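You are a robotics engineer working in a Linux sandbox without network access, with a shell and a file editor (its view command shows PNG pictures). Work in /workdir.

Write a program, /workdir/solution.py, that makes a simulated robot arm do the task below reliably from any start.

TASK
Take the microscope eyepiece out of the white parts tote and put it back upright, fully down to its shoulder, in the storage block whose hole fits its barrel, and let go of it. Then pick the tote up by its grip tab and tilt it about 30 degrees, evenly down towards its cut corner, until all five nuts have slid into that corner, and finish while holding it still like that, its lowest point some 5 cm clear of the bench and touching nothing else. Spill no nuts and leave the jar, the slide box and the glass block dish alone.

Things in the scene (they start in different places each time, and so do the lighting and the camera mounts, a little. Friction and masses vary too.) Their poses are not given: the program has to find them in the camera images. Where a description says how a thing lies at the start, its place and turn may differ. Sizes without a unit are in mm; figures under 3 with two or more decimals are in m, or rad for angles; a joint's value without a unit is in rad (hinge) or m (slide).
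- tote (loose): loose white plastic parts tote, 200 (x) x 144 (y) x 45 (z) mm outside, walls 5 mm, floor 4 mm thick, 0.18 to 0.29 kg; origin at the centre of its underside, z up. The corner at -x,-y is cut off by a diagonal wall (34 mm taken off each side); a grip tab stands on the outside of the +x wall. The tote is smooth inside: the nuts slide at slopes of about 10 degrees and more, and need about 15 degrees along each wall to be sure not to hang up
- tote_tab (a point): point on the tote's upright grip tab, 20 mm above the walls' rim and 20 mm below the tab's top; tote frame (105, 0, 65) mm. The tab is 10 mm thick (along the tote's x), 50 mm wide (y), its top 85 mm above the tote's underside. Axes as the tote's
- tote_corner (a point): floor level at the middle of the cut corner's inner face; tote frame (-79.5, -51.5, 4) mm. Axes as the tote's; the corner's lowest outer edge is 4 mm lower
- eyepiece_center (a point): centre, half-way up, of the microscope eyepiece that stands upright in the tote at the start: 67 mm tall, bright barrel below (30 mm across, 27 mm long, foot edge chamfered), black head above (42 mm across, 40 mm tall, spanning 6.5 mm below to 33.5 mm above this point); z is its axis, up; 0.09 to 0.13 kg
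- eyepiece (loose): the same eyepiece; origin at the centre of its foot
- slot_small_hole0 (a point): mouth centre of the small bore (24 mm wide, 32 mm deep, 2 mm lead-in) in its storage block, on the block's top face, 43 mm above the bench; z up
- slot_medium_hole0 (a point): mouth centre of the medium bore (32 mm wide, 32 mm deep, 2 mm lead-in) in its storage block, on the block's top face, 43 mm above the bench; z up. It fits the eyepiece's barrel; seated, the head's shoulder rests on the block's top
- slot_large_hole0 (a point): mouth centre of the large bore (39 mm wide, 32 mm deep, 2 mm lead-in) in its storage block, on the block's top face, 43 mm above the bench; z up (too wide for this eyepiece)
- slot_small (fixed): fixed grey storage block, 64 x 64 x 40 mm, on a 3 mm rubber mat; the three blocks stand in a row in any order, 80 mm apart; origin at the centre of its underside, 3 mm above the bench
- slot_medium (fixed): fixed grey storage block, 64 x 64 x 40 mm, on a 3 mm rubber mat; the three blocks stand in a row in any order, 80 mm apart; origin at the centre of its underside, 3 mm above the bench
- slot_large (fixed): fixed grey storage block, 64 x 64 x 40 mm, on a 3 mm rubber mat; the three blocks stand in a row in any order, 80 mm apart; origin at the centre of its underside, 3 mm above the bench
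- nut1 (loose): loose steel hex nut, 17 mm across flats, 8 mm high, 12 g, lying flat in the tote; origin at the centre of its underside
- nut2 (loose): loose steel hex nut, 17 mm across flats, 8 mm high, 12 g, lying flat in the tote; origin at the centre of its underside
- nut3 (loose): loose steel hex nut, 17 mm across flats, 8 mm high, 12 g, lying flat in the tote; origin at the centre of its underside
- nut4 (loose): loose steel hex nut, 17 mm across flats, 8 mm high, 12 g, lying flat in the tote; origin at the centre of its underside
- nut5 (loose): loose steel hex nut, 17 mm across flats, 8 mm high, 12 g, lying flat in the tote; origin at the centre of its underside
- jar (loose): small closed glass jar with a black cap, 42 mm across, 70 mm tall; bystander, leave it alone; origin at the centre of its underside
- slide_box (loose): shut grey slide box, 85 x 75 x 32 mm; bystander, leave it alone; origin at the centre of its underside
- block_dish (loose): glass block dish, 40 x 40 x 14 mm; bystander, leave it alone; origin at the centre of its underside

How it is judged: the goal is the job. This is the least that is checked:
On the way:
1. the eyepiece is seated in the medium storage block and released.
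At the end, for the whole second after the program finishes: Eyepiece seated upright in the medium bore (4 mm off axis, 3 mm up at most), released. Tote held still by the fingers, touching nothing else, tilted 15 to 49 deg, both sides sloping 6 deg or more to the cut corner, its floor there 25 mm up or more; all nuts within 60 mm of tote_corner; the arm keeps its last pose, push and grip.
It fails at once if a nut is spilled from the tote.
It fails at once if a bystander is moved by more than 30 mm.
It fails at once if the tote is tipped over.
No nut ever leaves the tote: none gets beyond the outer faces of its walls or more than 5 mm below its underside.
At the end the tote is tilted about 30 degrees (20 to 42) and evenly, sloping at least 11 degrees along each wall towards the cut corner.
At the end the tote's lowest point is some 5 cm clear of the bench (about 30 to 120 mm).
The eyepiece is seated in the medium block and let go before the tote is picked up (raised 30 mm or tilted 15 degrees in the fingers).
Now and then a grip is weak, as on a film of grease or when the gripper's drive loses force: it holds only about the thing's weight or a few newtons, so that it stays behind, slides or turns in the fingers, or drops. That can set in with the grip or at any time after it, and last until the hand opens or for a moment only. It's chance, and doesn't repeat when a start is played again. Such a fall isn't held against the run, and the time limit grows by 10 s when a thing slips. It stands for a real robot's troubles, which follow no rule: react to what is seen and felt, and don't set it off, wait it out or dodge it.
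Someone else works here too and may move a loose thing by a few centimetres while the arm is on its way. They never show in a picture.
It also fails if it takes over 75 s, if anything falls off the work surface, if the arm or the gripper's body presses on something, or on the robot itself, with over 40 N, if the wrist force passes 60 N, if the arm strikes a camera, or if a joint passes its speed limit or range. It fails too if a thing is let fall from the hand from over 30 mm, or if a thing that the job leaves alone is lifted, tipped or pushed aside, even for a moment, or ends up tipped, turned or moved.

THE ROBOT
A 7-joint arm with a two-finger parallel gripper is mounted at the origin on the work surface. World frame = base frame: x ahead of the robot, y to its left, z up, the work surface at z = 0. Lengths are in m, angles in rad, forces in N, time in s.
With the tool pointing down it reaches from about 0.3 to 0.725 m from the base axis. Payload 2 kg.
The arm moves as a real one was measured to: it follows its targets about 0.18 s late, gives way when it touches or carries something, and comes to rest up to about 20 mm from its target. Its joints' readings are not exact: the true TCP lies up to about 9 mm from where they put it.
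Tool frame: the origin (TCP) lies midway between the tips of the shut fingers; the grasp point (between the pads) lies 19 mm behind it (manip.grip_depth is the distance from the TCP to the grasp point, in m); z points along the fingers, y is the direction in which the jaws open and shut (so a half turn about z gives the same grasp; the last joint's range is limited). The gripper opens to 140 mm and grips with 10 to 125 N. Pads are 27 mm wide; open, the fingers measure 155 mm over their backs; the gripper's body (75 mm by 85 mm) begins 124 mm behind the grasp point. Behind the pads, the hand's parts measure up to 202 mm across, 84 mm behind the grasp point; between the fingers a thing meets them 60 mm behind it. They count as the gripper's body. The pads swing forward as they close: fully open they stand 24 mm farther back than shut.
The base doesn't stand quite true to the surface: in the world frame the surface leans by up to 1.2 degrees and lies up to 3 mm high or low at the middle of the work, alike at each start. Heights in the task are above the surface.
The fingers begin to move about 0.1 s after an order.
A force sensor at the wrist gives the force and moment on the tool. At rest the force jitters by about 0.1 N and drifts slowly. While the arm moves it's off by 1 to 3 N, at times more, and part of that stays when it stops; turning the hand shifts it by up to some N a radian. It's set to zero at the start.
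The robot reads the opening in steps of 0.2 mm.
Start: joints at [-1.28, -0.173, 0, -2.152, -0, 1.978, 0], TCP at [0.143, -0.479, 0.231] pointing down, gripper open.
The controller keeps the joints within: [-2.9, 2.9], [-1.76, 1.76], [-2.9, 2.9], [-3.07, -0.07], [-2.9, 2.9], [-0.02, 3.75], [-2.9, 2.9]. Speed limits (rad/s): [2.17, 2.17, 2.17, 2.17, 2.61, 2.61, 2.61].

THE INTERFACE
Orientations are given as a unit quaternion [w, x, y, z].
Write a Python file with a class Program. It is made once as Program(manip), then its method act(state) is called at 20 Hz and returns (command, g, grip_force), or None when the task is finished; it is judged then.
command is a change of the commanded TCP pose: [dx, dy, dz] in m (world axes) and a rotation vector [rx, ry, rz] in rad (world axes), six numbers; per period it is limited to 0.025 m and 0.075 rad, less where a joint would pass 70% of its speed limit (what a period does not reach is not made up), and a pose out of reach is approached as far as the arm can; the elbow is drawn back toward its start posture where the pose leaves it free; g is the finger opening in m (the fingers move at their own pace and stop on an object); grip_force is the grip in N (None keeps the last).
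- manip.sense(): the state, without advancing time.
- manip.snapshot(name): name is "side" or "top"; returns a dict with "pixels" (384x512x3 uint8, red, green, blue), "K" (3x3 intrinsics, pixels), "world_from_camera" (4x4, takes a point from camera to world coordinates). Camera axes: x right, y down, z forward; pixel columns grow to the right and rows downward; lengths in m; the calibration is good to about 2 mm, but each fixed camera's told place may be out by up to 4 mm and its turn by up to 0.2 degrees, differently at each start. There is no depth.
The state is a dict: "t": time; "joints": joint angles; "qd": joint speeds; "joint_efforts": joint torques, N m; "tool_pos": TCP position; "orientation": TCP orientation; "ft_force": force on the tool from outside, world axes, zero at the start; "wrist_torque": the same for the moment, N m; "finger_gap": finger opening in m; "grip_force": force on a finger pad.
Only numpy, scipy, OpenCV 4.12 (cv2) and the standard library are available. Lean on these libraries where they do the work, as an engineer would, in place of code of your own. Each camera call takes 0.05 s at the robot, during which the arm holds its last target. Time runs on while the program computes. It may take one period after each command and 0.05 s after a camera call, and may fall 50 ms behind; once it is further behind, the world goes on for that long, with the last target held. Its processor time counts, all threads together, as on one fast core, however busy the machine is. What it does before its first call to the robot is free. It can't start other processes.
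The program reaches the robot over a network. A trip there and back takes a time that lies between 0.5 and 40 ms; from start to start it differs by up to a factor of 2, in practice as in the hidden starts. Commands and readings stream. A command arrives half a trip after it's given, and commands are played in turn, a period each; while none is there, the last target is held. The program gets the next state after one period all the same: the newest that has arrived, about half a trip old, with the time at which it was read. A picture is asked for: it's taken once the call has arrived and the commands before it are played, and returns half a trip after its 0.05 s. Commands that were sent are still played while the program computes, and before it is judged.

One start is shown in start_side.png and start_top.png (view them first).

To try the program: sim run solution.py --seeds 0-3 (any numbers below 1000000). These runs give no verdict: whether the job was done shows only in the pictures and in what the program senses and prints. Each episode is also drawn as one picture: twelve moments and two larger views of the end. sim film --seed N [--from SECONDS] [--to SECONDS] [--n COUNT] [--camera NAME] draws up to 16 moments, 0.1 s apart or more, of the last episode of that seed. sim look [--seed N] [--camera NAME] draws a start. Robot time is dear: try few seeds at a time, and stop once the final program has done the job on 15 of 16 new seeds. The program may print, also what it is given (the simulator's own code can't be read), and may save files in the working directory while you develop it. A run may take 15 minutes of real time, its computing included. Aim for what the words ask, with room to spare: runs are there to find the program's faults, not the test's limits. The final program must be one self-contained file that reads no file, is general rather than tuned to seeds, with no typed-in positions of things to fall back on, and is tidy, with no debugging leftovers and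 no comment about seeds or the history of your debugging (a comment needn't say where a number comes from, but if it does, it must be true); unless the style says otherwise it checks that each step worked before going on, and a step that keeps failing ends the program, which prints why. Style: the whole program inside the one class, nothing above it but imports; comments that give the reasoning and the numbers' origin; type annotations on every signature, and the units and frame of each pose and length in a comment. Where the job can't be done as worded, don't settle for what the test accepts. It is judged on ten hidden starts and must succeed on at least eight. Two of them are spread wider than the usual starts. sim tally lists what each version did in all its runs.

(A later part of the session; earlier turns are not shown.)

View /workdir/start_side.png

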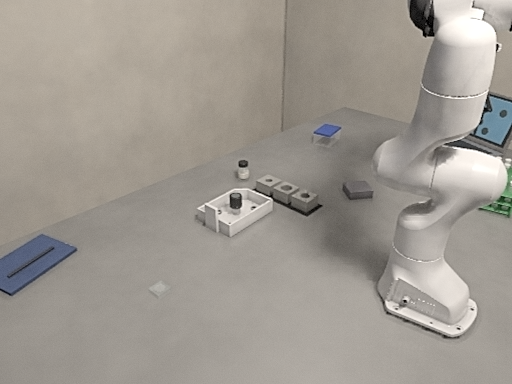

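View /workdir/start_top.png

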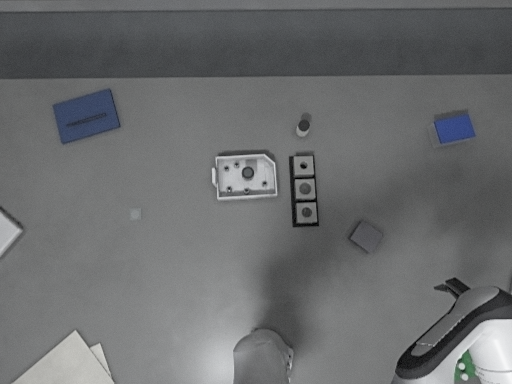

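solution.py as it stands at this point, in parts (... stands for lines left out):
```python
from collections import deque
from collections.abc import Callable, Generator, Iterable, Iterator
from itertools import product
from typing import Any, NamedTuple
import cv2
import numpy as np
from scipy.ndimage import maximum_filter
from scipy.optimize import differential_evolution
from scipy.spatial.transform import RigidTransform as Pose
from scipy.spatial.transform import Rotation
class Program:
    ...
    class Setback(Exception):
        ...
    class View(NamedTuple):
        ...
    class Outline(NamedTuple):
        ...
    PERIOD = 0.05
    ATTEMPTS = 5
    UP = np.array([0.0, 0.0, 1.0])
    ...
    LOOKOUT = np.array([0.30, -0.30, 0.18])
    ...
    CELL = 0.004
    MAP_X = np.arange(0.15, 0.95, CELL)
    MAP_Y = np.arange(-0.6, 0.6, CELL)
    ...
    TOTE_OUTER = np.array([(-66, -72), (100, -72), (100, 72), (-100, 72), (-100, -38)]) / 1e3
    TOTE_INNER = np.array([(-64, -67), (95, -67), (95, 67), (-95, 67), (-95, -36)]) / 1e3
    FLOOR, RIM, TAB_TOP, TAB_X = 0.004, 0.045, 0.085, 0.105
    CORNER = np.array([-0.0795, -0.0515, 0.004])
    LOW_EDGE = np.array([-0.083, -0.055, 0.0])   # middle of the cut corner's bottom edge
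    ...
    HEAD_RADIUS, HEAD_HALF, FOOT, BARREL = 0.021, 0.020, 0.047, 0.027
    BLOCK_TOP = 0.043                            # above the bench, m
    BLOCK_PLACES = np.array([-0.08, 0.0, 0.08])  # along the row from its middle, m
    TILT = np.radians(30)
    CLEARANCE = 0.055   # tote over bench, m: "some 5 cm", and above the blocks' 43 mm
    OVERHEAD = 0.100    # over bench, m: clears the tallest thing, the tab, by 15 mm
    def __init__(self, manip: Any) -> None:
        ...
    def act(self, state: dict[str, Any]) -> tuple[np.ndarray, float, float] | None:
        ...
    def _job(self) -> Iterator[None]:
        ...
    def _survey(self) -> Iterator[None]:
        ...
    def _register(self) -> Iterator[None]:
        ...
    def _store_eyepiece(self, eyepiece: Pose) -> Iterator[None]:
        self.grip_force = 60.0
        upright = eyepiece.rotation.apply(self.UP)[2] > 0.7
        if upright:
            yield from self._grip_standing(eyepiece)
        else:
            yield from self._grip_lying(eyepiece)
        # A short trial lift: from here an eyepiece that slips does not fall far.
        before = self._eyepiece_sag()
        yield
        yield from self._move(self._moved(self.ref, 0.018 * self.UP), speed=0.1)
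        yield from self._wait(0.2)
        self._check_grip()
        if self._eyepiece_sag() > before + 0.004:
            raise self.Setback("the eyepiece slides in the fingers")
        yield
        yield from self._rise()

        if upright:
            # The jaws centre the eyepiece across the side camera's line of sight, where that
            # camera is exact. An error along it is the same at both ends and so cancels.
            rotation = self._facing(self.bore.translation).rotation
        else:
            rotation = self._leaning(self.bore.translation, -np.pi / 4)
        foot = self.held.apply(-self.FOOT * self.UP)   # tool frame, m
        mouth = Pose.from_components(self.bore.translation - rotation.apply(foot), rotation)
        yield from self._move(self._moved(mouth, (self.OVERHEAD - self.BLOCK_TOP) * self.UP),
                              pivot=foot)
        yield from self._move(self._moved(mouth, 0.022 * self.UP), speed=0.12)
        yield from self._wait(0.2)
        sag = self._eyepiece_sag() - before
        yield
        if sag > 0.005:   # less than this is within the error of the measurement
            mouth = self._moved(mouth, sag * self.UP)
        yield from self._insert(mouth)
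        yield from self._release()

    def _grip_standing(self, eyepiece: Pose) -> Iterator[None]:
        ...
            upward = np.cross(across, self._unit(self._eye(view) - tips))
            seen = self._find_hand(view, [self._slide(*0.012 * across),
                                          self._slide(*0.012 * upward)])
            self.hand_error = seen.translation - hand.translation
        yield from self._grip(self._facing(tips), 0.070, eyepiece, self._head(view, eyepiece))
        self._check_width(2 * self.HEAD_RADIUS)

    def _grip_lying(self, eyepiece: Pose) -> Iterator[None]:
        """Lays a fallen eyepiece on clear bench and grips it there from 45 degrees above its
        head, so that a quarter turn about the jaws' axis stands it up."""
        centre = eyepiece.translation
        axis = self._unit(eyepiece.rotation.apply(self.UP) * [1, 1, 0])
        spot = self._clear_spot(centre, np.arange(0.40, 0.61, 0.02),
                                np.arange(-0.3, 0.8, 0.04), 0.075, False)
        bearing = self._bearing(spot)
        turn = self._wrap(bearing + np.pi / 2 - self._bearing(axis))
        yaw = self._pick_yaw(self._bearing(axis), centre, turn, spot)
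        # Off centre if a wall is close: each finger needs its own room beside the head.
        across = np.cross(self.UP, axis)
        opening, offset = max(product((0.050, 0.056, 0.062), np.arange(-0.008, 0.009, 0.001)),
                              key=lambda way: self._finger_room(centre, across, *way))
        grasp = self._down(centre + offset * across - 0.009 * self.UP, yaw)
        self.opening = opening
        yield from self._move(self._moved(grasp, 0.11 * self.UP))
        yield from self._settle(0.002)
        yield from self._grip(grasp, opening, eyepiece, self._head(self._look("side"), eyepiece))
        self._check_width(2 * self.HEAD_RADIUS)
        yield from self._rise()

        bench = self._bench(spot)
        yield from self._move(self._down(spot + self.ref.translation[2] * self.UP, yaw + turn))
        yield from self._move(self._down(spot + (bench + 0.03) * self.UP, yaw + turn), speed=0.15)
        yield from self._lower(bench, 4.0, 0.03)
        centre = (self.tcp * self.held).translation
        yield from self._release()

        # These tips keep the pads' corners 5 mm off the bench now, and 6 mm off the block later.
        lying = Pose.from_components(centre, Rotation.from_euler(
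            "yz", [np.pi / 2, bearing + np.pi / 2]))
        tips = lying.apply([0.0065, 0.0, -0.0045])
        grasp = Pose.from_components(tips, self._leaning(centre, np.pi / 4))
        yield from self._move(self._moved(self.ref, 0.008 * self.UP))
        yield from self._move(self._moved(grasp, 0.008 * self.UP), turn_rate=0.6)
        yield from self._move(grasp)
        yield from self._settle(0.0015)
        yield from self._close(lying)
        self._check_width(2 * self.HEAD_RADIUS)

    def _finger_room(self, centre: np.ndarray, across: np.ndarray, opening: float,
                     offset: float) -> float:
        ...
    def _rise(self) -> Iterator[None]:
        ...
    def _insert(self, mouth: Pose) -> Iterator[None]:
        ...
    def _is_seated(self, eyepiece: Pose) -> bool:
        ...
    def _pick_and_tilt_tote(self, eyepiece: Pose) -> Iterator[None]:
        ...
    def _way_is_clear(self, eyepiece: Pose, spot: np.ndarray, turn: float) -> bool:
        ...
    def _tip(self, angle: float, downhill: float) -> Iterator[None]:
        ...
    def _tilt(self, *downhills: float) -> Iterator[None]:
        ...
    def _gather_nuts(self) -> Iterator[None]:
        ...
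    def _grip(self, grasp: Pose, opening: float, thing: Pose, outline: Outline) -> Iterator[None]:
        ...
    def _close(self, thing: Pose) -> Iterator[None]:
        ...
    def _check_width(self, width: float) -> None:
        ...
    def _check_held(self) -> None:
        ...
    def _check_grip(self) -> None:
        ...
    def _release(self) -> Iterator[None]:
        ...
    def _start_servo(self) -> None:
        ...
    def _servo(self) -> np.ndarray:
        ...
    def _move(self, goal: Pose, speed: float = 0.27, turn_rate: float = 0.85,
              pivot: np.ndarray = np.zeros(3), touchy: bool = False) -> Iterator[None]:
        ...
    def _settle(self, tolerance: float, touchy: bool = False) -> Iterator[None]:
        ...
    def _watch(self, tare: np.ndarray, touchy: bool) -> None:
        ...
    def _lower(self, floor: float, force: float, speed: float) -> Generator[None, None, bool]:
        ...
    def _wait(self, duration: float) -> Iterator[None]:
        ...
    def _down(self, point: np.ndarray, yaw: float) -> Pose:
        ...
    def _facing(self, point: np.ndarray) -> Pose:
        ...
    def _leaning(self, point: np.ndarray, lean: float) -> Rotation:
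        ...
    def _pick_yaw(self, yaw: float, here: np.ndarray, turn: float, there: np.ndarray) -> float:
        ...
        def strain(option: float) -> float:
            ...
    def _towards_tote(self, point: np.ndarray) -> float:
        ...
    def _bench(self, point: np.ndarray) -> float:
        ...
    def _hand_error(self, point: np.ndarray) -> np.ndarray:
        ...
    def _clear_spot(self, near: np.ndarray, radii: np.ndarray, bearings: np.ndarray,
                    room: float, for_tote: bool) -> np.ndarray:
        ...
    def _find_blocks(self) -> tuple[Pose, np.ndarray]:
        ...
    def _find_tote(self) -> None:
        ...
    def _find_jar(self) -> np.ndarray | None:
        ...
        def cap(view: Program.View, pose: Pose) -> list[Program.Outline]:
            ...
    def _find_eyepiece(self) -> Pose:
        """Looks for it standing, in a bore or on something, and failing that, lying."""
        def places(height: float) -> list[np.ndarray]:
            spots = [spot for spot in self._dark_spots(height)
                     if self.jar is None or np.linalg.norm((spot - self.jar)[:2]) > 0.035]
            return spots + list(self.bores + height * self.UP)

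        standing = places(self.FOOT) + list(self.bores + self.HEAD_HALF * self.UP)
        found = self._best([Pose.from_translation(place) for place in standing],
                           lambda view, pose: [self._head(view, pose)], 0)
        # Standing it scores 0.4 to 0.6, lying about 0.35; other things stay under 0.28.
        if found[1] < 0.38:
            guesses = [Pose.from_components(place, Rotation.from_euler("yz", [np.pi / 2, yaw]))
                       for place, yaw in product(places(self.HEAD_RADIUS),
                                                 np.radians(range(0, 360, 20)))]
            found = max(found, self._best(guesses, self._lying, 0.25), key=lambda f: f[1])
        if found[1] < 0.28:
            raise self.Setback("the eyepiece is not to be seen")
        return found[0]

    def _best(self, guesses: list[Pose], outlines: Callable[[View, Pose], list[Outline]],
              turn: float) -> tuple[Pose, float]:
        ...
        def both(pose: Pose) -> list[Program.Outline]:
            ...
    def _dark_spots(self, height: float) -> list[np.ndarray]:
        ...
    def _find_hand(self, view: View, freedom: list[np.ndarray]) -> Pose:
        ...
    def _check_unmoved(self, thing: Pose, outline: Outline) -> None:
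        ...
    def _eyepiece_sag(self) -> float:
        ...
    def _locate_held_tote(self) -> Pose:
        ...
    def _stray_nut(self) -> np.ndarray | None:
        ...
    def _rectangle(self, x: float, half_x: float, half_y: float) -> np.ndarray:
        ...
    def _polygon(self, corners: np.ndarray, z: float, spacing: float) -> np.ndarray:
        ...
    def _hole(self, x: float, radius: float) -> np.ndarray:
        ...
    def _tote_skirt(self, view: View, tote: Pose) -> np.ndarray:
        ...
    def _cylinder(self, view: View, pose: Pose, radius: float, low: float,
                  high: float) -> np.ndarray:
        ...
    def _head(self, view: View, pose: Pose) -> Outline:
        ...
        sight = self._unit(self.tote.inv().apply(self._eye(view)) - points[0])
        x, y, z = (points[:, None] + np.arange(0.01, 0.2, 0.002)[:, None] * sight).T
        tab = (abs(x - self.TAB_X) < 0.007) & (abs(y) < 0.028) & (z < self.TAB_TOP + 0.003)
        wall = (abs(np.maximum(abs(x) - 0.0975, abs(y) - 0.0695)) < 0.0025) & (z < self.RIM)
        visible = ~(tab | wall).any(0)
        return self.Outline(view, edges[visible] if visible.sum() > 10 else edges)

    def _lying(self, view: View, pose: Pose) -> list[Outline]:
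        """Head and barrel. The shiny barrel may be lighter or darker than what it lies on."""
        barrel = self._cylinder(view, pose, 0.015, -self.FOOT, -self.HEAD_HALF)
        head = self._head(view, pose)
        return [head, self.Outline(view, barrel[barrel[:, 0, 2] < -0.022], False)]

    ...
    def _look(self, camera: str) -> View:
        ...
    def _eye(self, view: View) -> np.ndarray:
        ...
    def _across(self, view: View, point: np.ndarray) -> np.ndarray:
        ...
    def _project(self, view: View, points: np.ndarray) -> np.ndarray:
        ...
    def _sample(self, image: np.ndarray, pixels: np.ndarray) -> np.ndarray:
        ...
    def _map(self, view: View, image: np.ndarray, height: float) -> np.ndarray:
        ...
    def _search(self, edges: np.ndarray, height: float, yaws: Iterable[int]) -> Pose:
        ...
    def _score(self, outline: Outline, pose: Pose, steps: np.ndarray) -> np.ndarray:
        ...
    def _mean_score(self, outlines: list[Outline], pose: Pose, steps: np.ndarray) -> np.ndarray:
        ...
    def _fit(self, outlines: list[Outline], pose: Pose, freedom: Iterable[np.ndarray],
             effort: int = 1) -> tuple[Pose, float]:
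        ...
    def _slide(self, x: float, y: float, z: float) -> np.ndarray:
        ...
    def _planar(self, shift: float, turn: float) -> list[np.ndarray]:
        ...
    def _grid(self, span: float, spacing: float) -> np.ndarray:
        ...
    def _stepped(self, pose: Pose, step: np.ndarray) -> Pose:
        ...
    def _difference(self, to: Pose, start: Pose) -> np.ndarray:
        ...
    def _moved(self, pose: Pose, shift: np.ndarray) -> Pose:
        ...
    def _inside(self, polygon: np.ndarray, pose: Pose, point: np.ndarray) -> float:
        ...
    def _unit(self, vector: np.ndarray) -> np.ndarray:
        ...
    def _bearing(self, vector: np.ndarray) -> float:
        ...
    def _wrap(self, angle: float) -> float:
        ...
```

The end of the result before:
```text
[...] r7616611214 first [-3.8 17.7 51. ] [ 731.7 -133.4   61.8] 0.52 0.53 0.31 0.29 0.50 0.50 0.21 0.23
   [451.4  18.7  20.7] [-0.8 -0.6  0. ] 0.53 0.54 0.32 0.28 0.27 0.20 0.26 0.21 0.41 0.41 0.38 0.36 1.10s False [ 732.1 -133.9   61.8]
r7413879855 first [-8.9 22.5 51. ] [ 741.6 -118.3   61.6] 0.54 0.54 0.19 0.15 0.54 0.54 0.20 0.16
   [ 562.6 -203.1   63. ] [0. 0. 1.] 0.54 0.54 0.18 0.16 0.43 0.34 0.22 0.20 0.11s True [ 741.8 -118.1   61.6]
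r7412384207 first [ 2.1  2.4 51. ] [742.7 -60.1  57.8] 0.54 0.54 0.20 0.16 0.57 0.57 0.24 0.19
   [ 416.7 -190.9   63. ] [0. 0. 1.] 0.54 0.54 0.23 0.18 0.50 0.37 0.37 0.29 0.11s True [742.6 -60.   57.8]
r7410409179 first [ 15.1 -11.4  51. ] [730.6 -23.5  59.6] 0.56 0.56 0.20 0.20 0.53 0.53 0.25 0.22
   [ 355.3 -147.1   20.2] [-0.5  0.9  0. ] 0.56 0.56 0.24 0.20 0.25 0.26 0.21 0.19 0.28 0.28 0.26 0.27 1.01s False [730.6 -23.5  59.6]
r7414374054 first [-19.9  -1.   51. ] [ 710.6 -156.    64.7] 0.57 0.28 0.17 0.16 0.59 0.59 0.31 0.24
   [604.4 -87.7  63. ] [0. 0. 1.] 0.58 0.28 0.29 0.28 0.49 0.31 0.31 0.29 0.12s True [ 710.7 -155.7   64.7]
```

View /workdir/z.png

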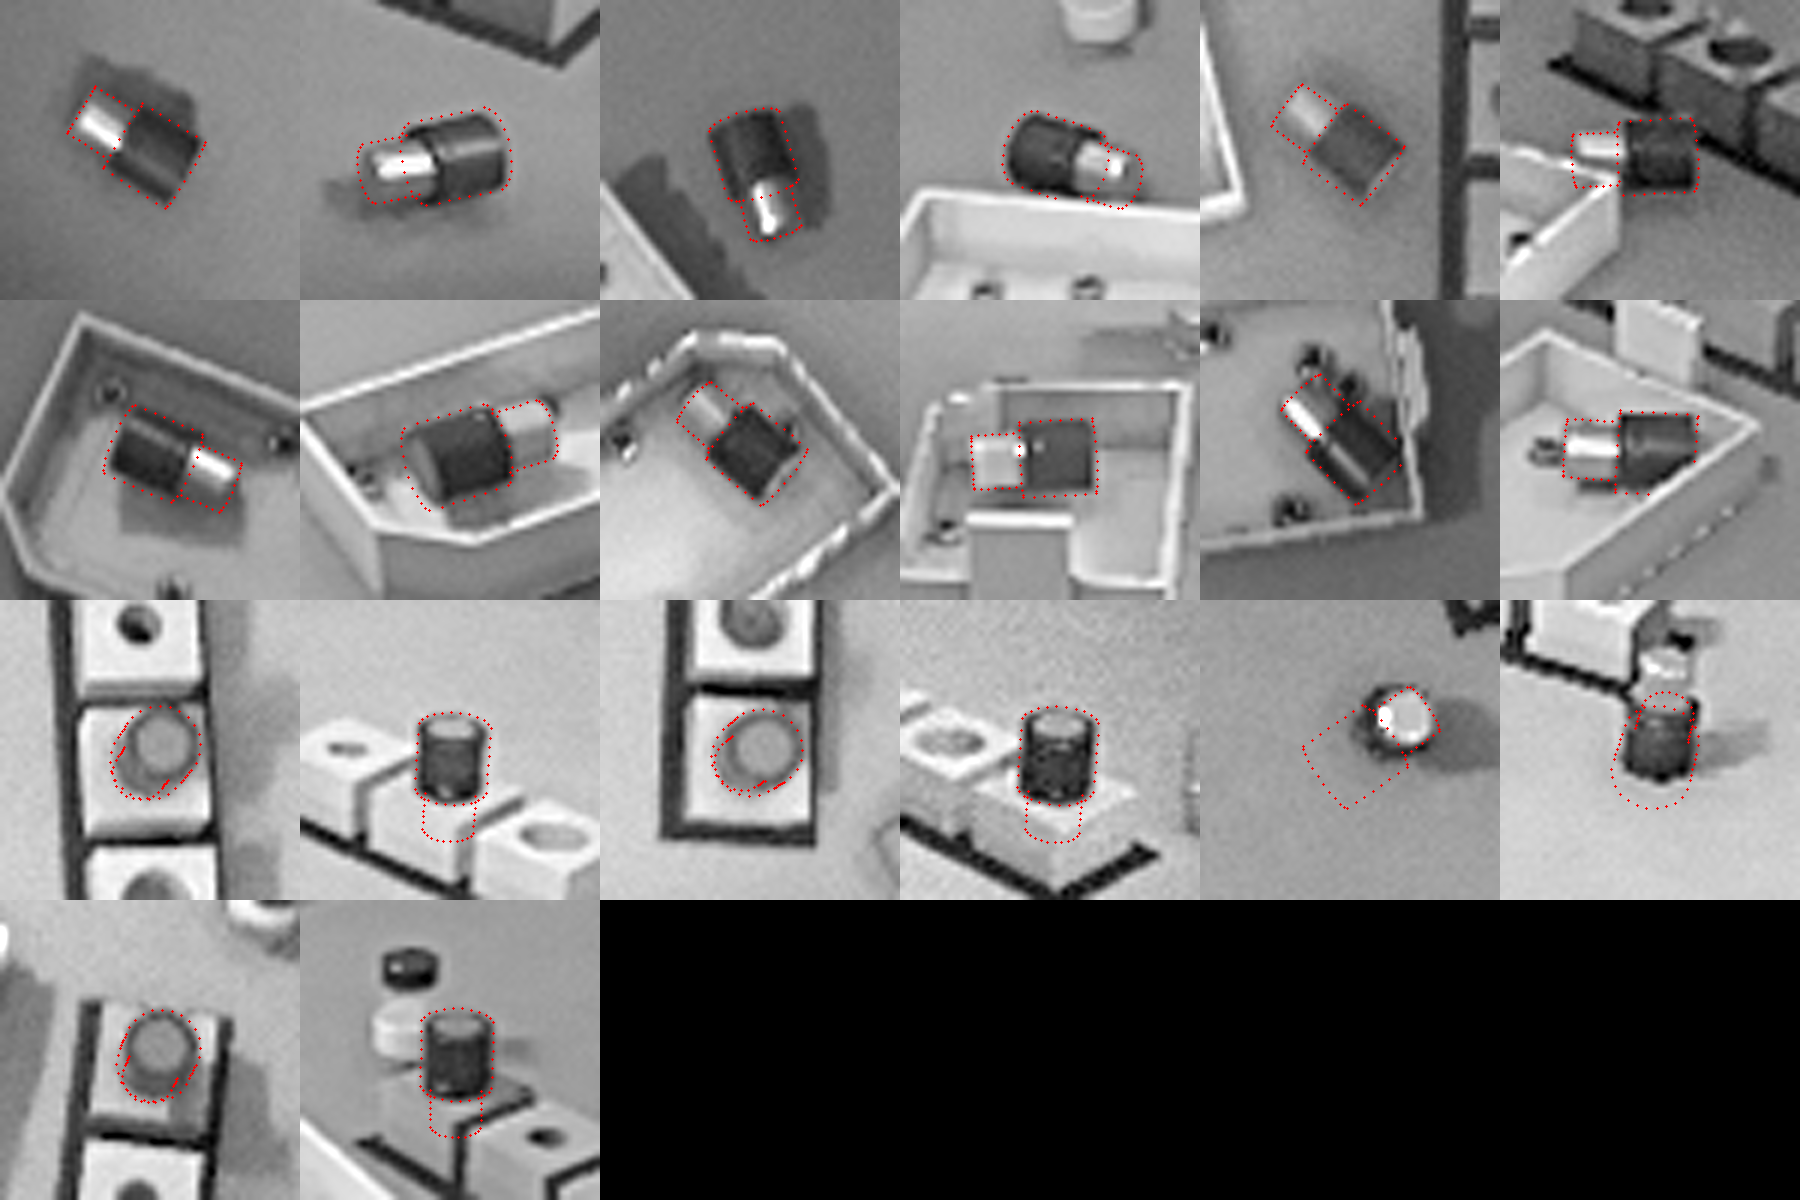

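```bash
cd /workdir; cat > ed.py <<'E'
class Ed:
    def __init__(s): s.s=open('/workdir/solution.py').read()
    def rep(s,x,y):
        assert s.s.count(x)==1,(s.s.count(x),x)
        s.s=s.s.replace(x,y)
    def span(s,a,b,y):
        i=s.s.index(a); j=s.s.index(b,i); s.s=s.s[:i]+y+s.s[j:]
    def save(s):
        open('/workdir/solution.py','w').write(s.s); open('/workdir/dev.py','w').write(s.s+open('/workdir/wrap.txt').read())
E
sed -i 's/,s._F\[-2\]\[4\],s._F\[-1\]\[4\]); return r/,max(f[4] for f in s._F[-4:]),"jar",s.jar is not None); return r/' wrap.txt
python3 - <<'E'
from ed import *
e=Ed()
e.span("    def _grip_lying","        centre = (self.tcp * self.held).translation",'''    def _grip_fallen(self, eyepiece: Pose) -> Iterator[None]:
        """Lays a fallen eyepiece on clear bench, head to the arm's left, and grips it there
        from 45 degrees above its head, so that a quarter turn about the jaws stands it up."""
        centre, axis = eyepiece.translation, eyepiece.rotation.apply(self.UP)
        spot = self._clear_spot(centre, np.arange(0.42, 0.59, 0.02),
                                np.arange(-0.3, 0.8, 0.04), 0.075, False)
        bearing = self._bearing(spot)
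        if axis[2] < -0.7:   # upside down: a first quarter turn lays it on its side
            opening, rotation = 0.062, self._leaning(centre, np.pi / 4)
            grasp = Pose.from_components(centre + rotation.apply([0, 0, 0.005]), rotation)
        else:
            turn = self._wrap(bearing + np.pi / 2 - self._bearing(axis))
            yaw = self._pick_yaw(self._bearing(axis), centre, turn, spot)
            # Off centre if a wall is close: each finger needs its own room beside the head.
            across = np.cross(self.UP, axis)
            opening, offset = max(product((0.050, 0.056, 0.062), np.arange(-0.008, 0.009, 0.001)),
                                  key=lambda way: self._finger_room(centre, across, *way))
            grasp = self._down(centre + offset * across - 0.009 * self.UP, yaw)
        self.opening = opening
        yield from self._move(self._moved(grasp, 0.11 * self.UP))
        yield from self._settle(0.002)
        yield from self._grip(grasp, opening, eyepiece, self._head(self._look("side"), eyepiece))
        self._check_width(2 * self.HEAD_RADIUS)
        yield from self._rise()

        rotation = (self._leaning(spot, -np.pi / 4) if axis[2] < -0.7
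                    else self._down(spot, yaw + turn).rotation)
        bench = self._bench(spot)
        for height, speed in ((self.ref.translation[2], 0.27), (bench + 0.03, 0.15)):
            yield from self._move(Pose.from_components(spot + height * self.UP, rotation), speed)
        yield from self._lower(bench, 4.0, 0.03)
''')
e.rep("self._grip_lying(eyepiece)","self._grip_fallen(eyepiece)")
e.rep('''            guesses = [Pose.from_components(place, Rotation.from_euler("yz", [np.pi / 2, yaw]))
                       for place, yaw in product(places(self.HEAD_RADIUS),
                                                 np.radians(range(0, 360, 20)))]
            found = max(found, self._best(guesses, self._lying, 0.25), key=lambda f: f[1])''','''            turns = [(90, yaw) for yaw in range(0, 360, 20)] + [(180, 0)]
            guesses = [Pose.from_components(place, Rotation.from_euler("yz", turn, degrees=True))
                       for place, turn in product(places(self.HEAD_RADIUS), turns)]
            found = max(found, self._best(guesses, self._fallen, 0.25), key=lambda f: f[1])''')
e.rep("def _lying(","def _fallen(")
e.rep('failing that, lying."""','failing that, fallen."""')
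e.save()
E
sed -i 's/_lying/_fallen/' off.py; python3 off.py | tail -4; sim run dev.py --seeds 0-7
```

```text
r7410409179 first [ 15.1 -11.4  51. ] [730.6 -23.5  59.6] 0.56 0.56 0.20 0.20 0.53 0.53 0.25 0.22
   [ 369.8 -170.1   20.2] [ 0.  0. -1.] 0.56 0.56 0.24 0.20 0.25 0.26 0.21 0.19 0.41 0.28 0.28 0.26 1.06s False [730.6 -23.5  59.6]
r7414374054 first [-19.9  -1.   51. ] [ 710.6 -156.    64.7] 0.57 0.28 0.17 0.16 0.59 0.59 0.31 0.24
   [604.4 -87.7  63. ] [0. 0. 1.] 0.58 0.28 0.29 0.28 0.49 0.31 0.31 0.29 0.11s True [ 710.7 -155.7   64.7]
seed 0: ran (48.54 s, 0.91 s of it while the program computed)
  peaks (forces smoothed over 0.04 s; joint_speed as a share of its limit): {'wrist_N': 10.53, 'joint_speed': 0.5}
  printed:
    2.83 _find_hand [-5.  11.5  0. ] [0. 0. 0.] 0.594
    5.65 tote [572.2 215.9  -6.9] -61.7 0.285
    5.65 eye [563.4 238.3  44.1] [0. 0. 1.] over tote 51 vs bore [ -1.8 440.3   2.1] 0.538 jar True
    8.50 _find_hand [-2.9 -4.2  0.1] [0. 0. 0.] 0.637
    8.50 unmoved near 0.52 far 0.40 before 0.53 [0. 0.]
    10.22 unmoved near 0.49 far 0.40 before 0.53 [0. 0.]
    11.04 closed 38.7 59.7 [-1.2  0.  -2.7] q7 1.07
    11.04 _eyepiece_sag [1.1 1.5 0.4] [0. 0. 0.] 0.416
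    11.81 _eyepiece_sag [1.5 2.2 1.7] [0. 0. 0.] 0.4
    15.28 _eyepiece_sag [ 1.9  1.5 -1. ] [0. 0. 0.] 0.423
    18.95 insert took 3.55 [-0.9  0.4 25.8] [-2.7  1.2  8.6]
    21.30 tote [572.2 215.9  -7. ] -61.7 0.265
    21.60 eye [ 566.3 -204.5   62. ] [0. 0. 1.] over tote 69.1 vs bore [ 1.1 -2.5 20. ] 0.44 jar True
    21.60 spot [486.7 183.2   0. ] -138 clear True
    24.45 unmoved near 0.27 far 0.14 before 0.26 [0. 0.]
    27.17 unmoved near 0.24 far 0.14 before 0.26 [0. 0.]
    28.03 closed 6.7 98.7 [  -2.2 -105.    51.8] q7 -0.272
    29.13 _locate_held_tote [-3.8  1.9  0.6] [-0.  -0.   1.4] 0.217
    29.13 _locate_held_tote [-1.8  0.6  0.6] [0.6 1.5 0.5] 0.239
    36.62 _locate_held_tote [-8.8  8.6  4.7] [-0.   0.   0.7] 0.115
    36.62 _locate_held_tote [ 0.3  3.4 -5. ] [3.4 1.7 0.5] 0.194
    36.62 stray [ 0.1 -0. ] [ 0.4  0.4  0.1 -1.5 -0.   1.4  2.4]
    39.88 _locate_held_tote [-8.6  8.   6.2] [-0.  -0.   1.4] 0.117
    39.88 _locate_held_tote [ 0.   4.5 -5. ] [ 3.4  1.2 -0.5] 0.189
    39.88 stray [0.1 0. ] [ 0.5  0.4  0.  -1.5  0.   1.4  2.4]
    43.27 _locate_held_tote [-8.7  8.3  5.4] [-0.   0.   0.9] 0.109
    43.27 _locate_held_tote [ 0.   3.8 -5. ] [ 3.5  1.5 -0.3] 0.191
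    43.27 stray [ 0.1 -0. ] [ 0.5  0.4  0.  -1.5  0.   1.4  2.4]
    46.92 _locate_held_tote [-8.7  7.7  7.4] [0.  0.  1.3] 0.115
    46.92 _locate_held_tote [-0.9  4.7 -5. ] [ 2.9  1.3 -0.4] 0.176
    Stopped at 46.9 s: a nut stays away from the cut corner
    d/r8105261772.pkl
seed 1: ran (39.01 s, 0.59 s of it while the program computed)
  peaks (forces smoothed over 0.04 s; joint_speed as a share of its limit): {'wrist_N': 10.41, 'joint_speed': 0.47}
  printed:
    2.58 _find_hand [-0.7  5.9  0. ] [0. 0. 0.] 0.555
    5.39 tote [585.  154.3  -7.6] -138 0.295
    5.39 eye [587.  156.3  43.4] [0. 0. 1.] over tote 51 vs bore [171.7 346.9   1.8] 0.574 jar True
    8.45 _find_hand [-2.4 -1.3 -1.7] [0. 0. 0.] 0.532
    8.45 unmoved near 0.62 far 0.41 before 0.62 [0. 0.]
    10.17 unmoved near 0.63 far 0.41 before 0.62 [0. 0.]
    10.98 closed 38.7 59.5 [-0.6  0.  -1.9] q7 0.97
    10.98 _eyepiece_sag [-1.6 -2.   0.8] [0. 0. 0.] 0.477
    11.75 _eyepiece_sag [-1.  -1.2  1.7] [ 0. -0.  0.] 0.414
    15.02 _eyepiece_sag [ 1.2  0.8 -0.1] [ 0.  0. -0.] 0.383
    19.53 insert took 4.4 [-3.1 -0.9 26.4] [-0.7  0.1  9.1]
    21.48 tote [584.9 154.3  -7.4] -138 0.284
    21.77 eye [ 415.4 -190.6   61.7] [0. 0. 1.] over tote 69.1 vs bore [ 0.1 -0.  20. ] 0.508 jar True
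    21.77 spot [505.1 123.6   0. ] -67.9 clear True
    26.73 unmoved near 0.28 far 0.13 before 0.28 [0. 0.]
    29.44 unmoved near 0.29 far 0.16 before 0.28 [0. 0.]
    30.31 closed 6.7 98.3 [  0.6 105.   53.1] q7 -2.13
    31.41 _locate_held_tote [-4.4  0.7 -2.8] [0.  0.  0.2] 0.215
    31.41 _locate_held_tote [ 0.4  0.1 -0.2] [ 0.1 -0.2  0.1] 0.215
    37.40 _locate_held_tote [-7.7  4.8 -0.9] [-0.  0.  1.] 0.128
    37.40 _locate_held_tote [-1.2  0.6 -1. ] [1.2 1.7 0.5] 0.158
    37.40 stray None [ 0.3  0.4  0.  -1.5  0.   1.4 -0.7]
    Done at 37.4 s: eyepiece seated, nuts in the corner
    d/r8086119924.pkl
seed 2: ran (35.05 s, 0.53 s of it while the program computed)
  peaks (forces smoothed over 0.04 s; joint_speed as a share of its limit): {'wrist_N': 9.41, 'joint_speed': 0.31}
  printed:
    2.52 _find_hand [11.2  5.1  0. ] [ 0. -0. -0.] 0.679
    5.24 tote [543.2  20.5  -3.4] 157 0.294
    5.24 eye [558.6   9.3  47.6] [0. 0. 1.] over tote 51 vs bore [ 85.9 263.6   4.8] 0.534 jar True
    7.83 _find_hand [-1.2  0.  -1.6] [0. 0. 0.] 0.699
    7.83 unmoved near 0.56 far 0.48 before 0.52 [ 0. -3.]
    9.50 unmoved near 0.54 far 0.49 before 0.52 [ 0. -3.]
    10.32 closed 38.6 59.8 [-1.4  0.  -2.4] q7 0.823
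    10.32 _eyepiece_sag [1.8 1.8 0.9] [0. 0. 0.] 0.46
    11.09 _eyepiece_sag [1.5 1.5 0.7] [-0. -0. -0.] 0.497
    13.96 _eyepiece_sag [ 2.3  1.6 -1.8] [0. 0. 0.] 0.482
    17.73 insert took 3.65 [-2.8  1.3 24.7] [-1.8 -0.   8. ]
    19.73 tote [543.5  20.6  -3.7] 157 0.267
    20.01 eye [ 472.1 -254.9   62.8] [0. 0. 1.] over tote 66.5 vs bore [-0.5 -0.6 20. ] 0.521 jar True
    20.01 spot [509.6 103.3   0. ] -5.92 clear True
    23.71 unmoved near 0.19 far 0.10 before 0.27 [0. 0.]
    26.43 unmoved near 0.19 far 0.11 before 0.27 [0. 0.]
    27.29 closed 6.15 98.9 [ -1.  105.   53.3] q7 -1.04
    28.39 _locate_held_tote [-4.8  3.9 -2.3] [ 0.  -0.   1.7] 0.21
    28.39 _locate_held_tote [ 0.2 -0.1  0. ] [-0.   0.2  0. ] 0.21
    33.48 _locate_held_tote [-10.3  10.8   2.6] [-0.   0.   1.4] 0.132
    33.48 _locate_held_tote [ 1.4 -0.8 -3.5] [1.5 1.3 0.6] 0.16
    33.48 stray None [ 0.3  0.4  0.  -1.5  0.   1.4 -0.7]
    Done at 33.5 s: eyepiece seated, nuts in the corner
    d/r8084227855.pkl
seed 3: ran (59.38 s, 1.02 s of it while the program computed)
  peaks (forces smoothed over 0.04 s; joint_speed as a share of its limit): {'wrist_N': 9.47, 'joint_speed': 0.43}
  printed:
    3.89 _find_hand [ 8.5 -2.5  0. ] [-0. -0. -0.] 0.633
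    6.92 tote [604.2  87.3  -5.6] -14.8 0.28
    6.92 eye [584.2  86.3  45.4] [0. 0. 1.] over tote 51 vs bore [-21.5 178.8   4.7] 0.591 jar True
    8.72 _find_hand [-0.8  0.1 -1.1] [0. 0. 0.] 0.722
    8.72 unmoved near 0.58 far 0.52 before 0.57 [ 3. -3.]
    10.45 unmoved near 0.64 far 0.57 before 0.57 [0. 0.]
    11.33 closed 38.7 59.4 [-1.3  0.  -2.8] q7 0.889
    11.33 _eyepiece_sag [1.2 1.4 0.5] [0. 0. 0.] 0.513
    12.11 _eyepiece_sag [ 1.5  1.7 -4.5] [0. 0. 0.] 0.502
    Eyepiece, try 1, 12.1 s: the eyepiece slides in the fingers
    15.78 tote [604.2  87.2  -5.7] -15 0.285
    16.09 eye [586.5  86.2  45.3] [0. 0. 1.] over tote 51 vs bore [-19.2 178.7   4.6] 0.6 jar True
    18.74 unmoved near 0.57 far 0.51 before 0.57 [0. 0.]
    20.48 unmoved near 0.64 far 0.58 before 0.57 [0. 0.]
    21.36 closed 38.7 59.4 [-2.1  0.  -2.7] q7 0.893
    21.36 _eyepiece_sag [2.3 2.6 0.6] [0. 0. 0.] 0.458
    22.13 _eyepiece_sag [-2.2 -2.5  1.4] [ 0. -0. -0.] 0.469
    24.61 _eyepiece_sag [ 1.8  1.7 -0.1] [0. 0. 0.] 0.488
    27.69 insert took 2.95 [-1.6 -0.  26.2] [-3.7  1.  15.1]
    30.34 tote [604.4  87.5  -5.3] -15 0.251
    30.65 eye [606.6 -92.8  60.7] [0. 0. 1.] over tote 66 vs bore [ 0.9 -0.3 20. ] 0.486 jar True
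    30.65 spot [486.7 183.2   0. ] 176 clear True
    33.80 unmoved near 0.24 far 0.11 before 0.25 [0. 0.]
    36.52 unmoved near 0.22 far 0.12 before 0.25 [0. 0.]
    37.40 closed 6.52 98 [  0.7 105.   52.9] q7 1.94
    38.50 _locate_held_tote [-6.4 -0.3 -0. ] [-0.  -0.   1.7] 0.158
    38.50 _locate_held_tote [-2.8  0.9  0.8] [-0.5  0.9 -0.9] 0.161
    46.87 _locate_held_tote [-6.8 14.  -3.7] [-0.   0.   0.8] 0.0917
    46.87 _locate_held_tote [ 0.9  3.7 -1.3] [ 3.2  1.2 -0.6] 0.191
    46.87 stray [0. 0.] [ 0.5  0.4  0.  -1.5  0.   1.4 -0.7]
    50.65 _locate_held_tote [-6.3 14.  -4.5] [-0.   0.   0.9] 0.0954
    50.65 _locate_held_tote [-0.6  4.9  0.4] [ 3.2  1.1 -1. ] 0.185
    50.65 stray [0.1 0. ] [ 0.5  0.4  0.  -1.5  0.   1.4 -0.7]
    54.37 _locate_held_tote [-3.3 14.  -3.8] [-0.   0.  -0.1] 0.0949
    54.37 _locate_held_tote [-2.5  4.2 -0.8] [ 3.   1.  -0.1] 0.189
    54.37 stray [0.1 0. ] [ 0.5  0.4  0.  -1.5  0.   1.4 -0.7]
    57.75 _locate_held_tote [-4.4 14.  -4.1] [-0.   0.   0.4] 0.102
    57.75 _locate_held_tote [-1.9  4.1 -0.4] [ 3.3  1.1 -0.1] 0.191
    Stopped at 57.8 s: a nut stays away from the cut corner
    d/r8111142354.pkl
seed 4: ran (36.5 s, 0.53 s of it while the program computed)
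  peaks (forces smoothed over 0.04 s; joint_speed as a share of its limit): {'wrist_N': 10.7, 'joint_speed': 0.53}
  printed:
    2.77 _find_hand [-0.5 10.9  0. ] [ 0.  0. -0.] 0.626
    5.54 tote [637.2  39.9  -4.9] -68.4 0.269
    5.54 eye [617.9  69.2  46.1] [0. 0. 1.] over tote 51 vs bore [ 67.5 290.6   3.6] 0.532 jar True
    7.69 _find_hand [-2.1 -2.2 -0.3] [0. 0. 0.] 0.665
    7.69 unmoved near 0.53 far 0.40 before 0.49 [0. 0.]
    10.41 unmoved near 0.57 far 0.43 before 0.49 [0. 0.]
    11.22 closed 38.7 59.7 [-0.9  0.  -3. ] q7 0.855
    11.22 _eyepiece_sag [-1.2 -1.5 -0.5] [0. 0. 0.] 0.44
    11.99 _eyepiece_sag [ 1.9  2.2 -0.1] [0. 0. 0.] 0.451
    14.91 _eyepiece_sag [-0.8 -0.6 -1.8] [0. 0. 0.] 0.405
    18.27 insert took 3.25 [-0.1 -1.5 26.6] [-2.4  0.8  8.9]
    20.57 tote [637.1  40.1  -4.8] -68.6 0.222
    20.86 eye [ 552.9 -221.1   62.5] [0. 0. 1.] over tote 67.2 vs bore [ 2.5  0.3 20. ] 0.41 jar True
    20.86 spot [509.6 103.3   0. ] -140 clear True
    23.41 unmoved near 0.24 far 0.10 before 0.22 [0. 0.]
    25.43 unmoved near 0.20 far 0.11 before 0.22 [0. 0.]
    26.29 closed 6.88 97.7 [  -2.  -105.    51.9] q7 -0.427
    27.39 _locate_held_tote [-2.2  2.   0.3] [0.  0.  0.8] 0.196
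    27.39 _locate_held_tote [-0.4  0.4  0.2] [ 0.4 -0.2  0.5] 0.198
    34.91 _locate_held_tote [-4.9  7.5 -0.8] [-0.   0.  -2.8] 0.0848
    34.91 _locate_held_tote [-1.1 -0.2  0.6] [3.4 0.4 1.7] 0.119
    34.91 stray None [ 0.3  0.4  0.1 -1.5 -0.   1.4  2.4]
    Done at 34.9 s: eyepiece seated, nuts in the corner
    d/r8124389888.pkl
seed 5: ran (51.0 s, 0.82 s of it while the program computed)
  peaks (forces smoothed over 0.04 s; joint_speed as a share of its limit): {'wrist_N': 10.26, 'joint_speed': 0.44}
  printed:
    3.68 _find_hand [5.2 2.1 0. ] [0. 0. 0.] 0.641
    6.67 tote [490.5 203.8  -8. ] -147 0.286
    6.67 eye [497.9 219.8  43. ] [0. 0. 1.] over tote 51 vs bore [-88.7 363.3   1.6] 0.519 jar True
    9.68 _find_hand [-2.7 -2.2 -1.1] [0. 0. 0.] 0.655
    9.68 unmoved near 0.52 far 0.35 before 0.53 [0. 0.]
    12.40 unmoved near 0.50 far 0.36 before 0.53 [0. 0.]
    13.28 closed 41.1 12.8 [-2.4  0.  -1.7] q7 1.11
    13.28 _eyepiece_sag [2.1 2.7 0.3] [0. 0. 0.] 0.383
    14.06 _eyepiece_sag [ 1.8  2.3 -2.2] [0. 0. 0.] 0.477
    17.29 _eyepiece_sag [ 0.3  0.3 -5.1] [0. 0. 0.] 0.432
    20.92 insert took 3.5 [ 1.1  0.5 28.8] [-2.2  0.5  8.6]
    23.42 tote [490.8 204.   -8.2] -147 0.264
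    23.72 eye [ 587.9 -144.8   61.5] [0. 0. 1.] over tote 69.6 vs bore [ 1.3 -1.3 20. ] 0.471 jar True
    23.72 spot [479.  202.5   0. ] -49.6 clear True
    28.37 unmoved near 0.26 far 0.11 before 0.26 [0. 0.]
    31.10 unmoved near 0.27 far 0.13 before 0.26 [0. 0.]
    31.98 closed 6.52 98.4 [ -0.1 105.   53.5] q7 -1.79
    33.08 _locate_held_tote [-3.5  2.4 -0.3] [0.  0.  1.3] 0.282
    33.08 _locate_held_tote [ 0.3  0.  -0. ] [ 0.1 -0.4  0.1] 0.282
    38.65 _locate_held_tote [-8.4  8.3  3. ] [-0.   0.   1.3] 0.175
    38.65 _locate_held_tote [-0.1  0.2 -1.8] [1.1 1.6 0.3] 0.22
    38.65 stray [ 0.1 -0. ] [ 0.5  0.4  0.1 -1.5 -0.   1.4 -0.7]
    42.39 _locate_held_tote [-9.   8.4  2.8] [-0.   0.   1.6] 0.174
    42.39 _locate_held_tote [ 0.6  0.2 -1.5] [1.1 1.8 0.2] 0.216
    42.39 stray [ 0.1 -0. ] [ 0.5  0.4  0.  -1.5  0.   1.4 -0.7]
    46.07 _locate_held_tote [-7.1  8.   2.1] [-0.  -0.   1.3] 0.185
    46.07 _locate_held_tote [-1.1  0.5 -1.2] [1.3 1.9 0.7] 0.23
    46.07 stray [ 0.1 -0. ] [ 0.5  0.4  0.  -1.5  0.   1.4 -0.7]
    49.42 _locate_held_tote [-7.4  8.   2.3] [0.  0.  1.6] 0.176
    49.42 _locate_held_tote [-1.3  0.7 -1.1] [1.1 1.6 0.1] 0.225
    Stopped at 49.4 s: a nut stays away from the cut corner
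    d/r8148158158.pkl
seed 6: ran (36.49 s, 0.56 s of it while the program computed)
  peaks (forces smoothed over 0.04 s; joint_speed as a share of its limit): {'wrist_N': 9.97, 'joint_speed': 0.48}
  printed:
    3.99 _find_hand [12.2 -3.5  0. ] [0. 0. 0.] 0.697
    6.97 tote [590.4 127.8  -5.9] 105 0.261
    6.97 eye [607.  113.9  45.1] [0. 0. 1.] over tote 51 vs bore [-79.5 259.8   3.3] 0.595 jar True
    9.03 _find_hand [-1.6  0.4 -2.5] [0. 0. 0.] 0.564
    9.03 unmoved near 0.63 far 0.46 before 0.65 [0. 0.]
    10.70 unmoved near 0.61 far 0.46 before 0.65 [0. 0.]
    11.57 closed 38.6 59.6 [-1.2  0.  -2.6] q7 0.893
    11.57 _eyepiece_sag [2.  2.5 1.7] [0. 0. 0.] 0.468
    12.36 _eyepiece_sag [1.8 2.2 2.4] [-0. -0. -0.] 0.435
    15.19 _eyepiece_sag [ 1.4  1.4 -2. ] [ 0.  0. -0.] 0.415
    18.57 insert took 3.25 [-0.3 -0.3 24.9] [-2.5  0.8  8.5]
    21.37 tote [590.8 128.1  -6.2] 105 0.234
    21.66 eye [ 688.7 -145.4   61.8] [0. 0. 1.] over tote 68 vs bore [ 2.2  0.4 20. ] 0.439 jar True
    21.66 spot [499.7 143.7   0. ] 51.3 clear True
    24.56 unmoved near 0.24 far 0.14 before 0.23 [0. 0.]
    27.29 unmoved near 0.21 far 0.12 before 0.23 [0. 0.]
    28.18 closed 5.97 98.7 [ -2.8 105.   55.3] q7 0.153
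    29.27 _locate_held_tote [ 1.2  8.2 -1.6] [ 0.  -0.   1.4] 0.258
    29.27 _locate_held_tote [0.2 0.1 0.2] [ 0.5 -0.3  0.5] 0.263
    34.88 _locate_held_tote [-9.3 14.  -3.7] [0. 0. 1.] 0.122
    34.88 _locate_held_tote [-2.2  5.  -1. ] [2.3 0.5 0.3] 0.161
    34.88 stray None [ 0.4  0.4  0.  -1.5  0.   1.4 -0.7]
    Done at 34.9 s: eyepiece seated, nuts in the corner
    d/r8142826898.pkl
seed 7: ran (50.0 s, 0.78 s of it while the program computed)
  peaks (forces smoothed over 0.04 s; joint_speed as a share of its limit): {'wrist_N': 7.86, 'joint_speed': 0.49}
  printed:
    2.52 _find_hand [8.8 2.  0. ] [ 0. -0. -0.] 0.619
    5.24 tote [457.5 167.   -7.5] -106 0.359
    5.24 eye [453.1 203.2  43.5] [0. 0. 1.] over tote 51 vs bore [-32.8 484.1   0.1] 0.567 jar True
    8.34 _find_hand [-3.1 -1.4 -2.2] [-0. -0.  0.] 0.728
    8.34 unmoved near 0.52 far 0.34 before 0.54 [0. 0.]
    10.01 unmoved near 0.55 far 0.36 before 0.54 [0. 0.]
    10.82 closed 38.6 59.6 [-1.1  0.  -2.9] q7 1.14
    10.82 _eyepiece_sag [-1.  -1.3 -0.9] [0. 0. 0.] 0.408
    11.59 _eyepiece_sag [1.8 2.2 0.9] [0. 0. 0.] 0.472
    15.21 _eyepiece_sag [ 2.1  1.5 -1.9] [0. 0. 0.] 0.392
    22.82 insert took 7.5 [-4.3  2.5 24.8] [0.  0.3 7.7]
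    24.88 tote [457.5 167.1  -7.3] -106 0.353
    25.15 eye [ 483.1 -279.8   63.4] [0. 0. 1.] over tote 70.7 vs bore [-2.8  1.1 20. ] 0.423 jar True
    25.15 spot [460.5 194.7   0. ] -90.9 clear True
    28.05 unmoved near 0.35 far 0.15 before 0.35 [0. 0.]
    30.77 unmoved near 0.33 far 0.14 before 0.35 [0. 0.]
    31.63 closed 6.7 98.4 [  -1.7 -105.    52.3] q7 0.431
    32.73 _locate_held_tote [-1.9  3.1  0. ] [0.  0.  1.5] 0.25
    32.73 _locate_held_tote [-0.1  0.2  0.1] [-0.4 -0.1 -0.3] 0.251
    39.20 _locate_held_tote [-6.   8.1  1.2] [-0.   0.   1.2] 0.166
    39.20 _locate_held_tote [ 0.2  0.3 -1. ] [1.3 1.7 0.5] 0.245
    39.20 stray [-0.   0.1] [ 0.4  0.4  0.1 -1.6 -0.   1.4  2.4]
    42.27 _locate_held_tote [-5.7  7.8  0. ] [-0.   0.   1.9] 0.161
    42.27 _locate_held_tote [-0.2  1.5  0.2] [ 1.6  1.8 -0.5] 0.261
    42.27 stray [-0.   0.1] [ 0.5  0.4  0.  -1.6  0.   1.5  2.4]
    45.36 _locate_held_tote [-6.   8.2  0.6] [-0.   0.   1.5] 0.168
    45.36 _locate_held_tote [-0.4  0.9 -0.1] [1.5 1.7 0.3] 0.262
    45.36 stray [-0.   0.1] [ 0.5  0.4 -0.  -1.6  0.   1.5  2.4]
    48.43 _locate_held_tote [-6.   8.1  0.6] [0.  0.  1.8] 0.167
    48.43 _locate_held_tote [-0.5  1.1 -0.1] [ 1.5  1.8 -0. ] 0.257
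    Stopped at 48.4 s: a nut stays away from the cut corner
    d/r8168108350.pkl
seed 0 drawn, picture: /workdir/pics/film_32_0.png
seed 1 drawn, picture: /workdir/pics/film_32_1.png
seed 2 drawn, picture: /workdir/pics/film_32_2.png
seed 3 drawn, picture: /workdir/pics/film_32_3.png
seed 4 drawn, picture: /workdir/pics/film_32_4.png
seed 5 drawn, picture: /workdir/pics/film_32_5.png
seed 6 drawn, picture: /workdir/pics/film_32_6.png
seed 7 drawn, picture: /workdir/pics/film_32_7.png
8 run
```

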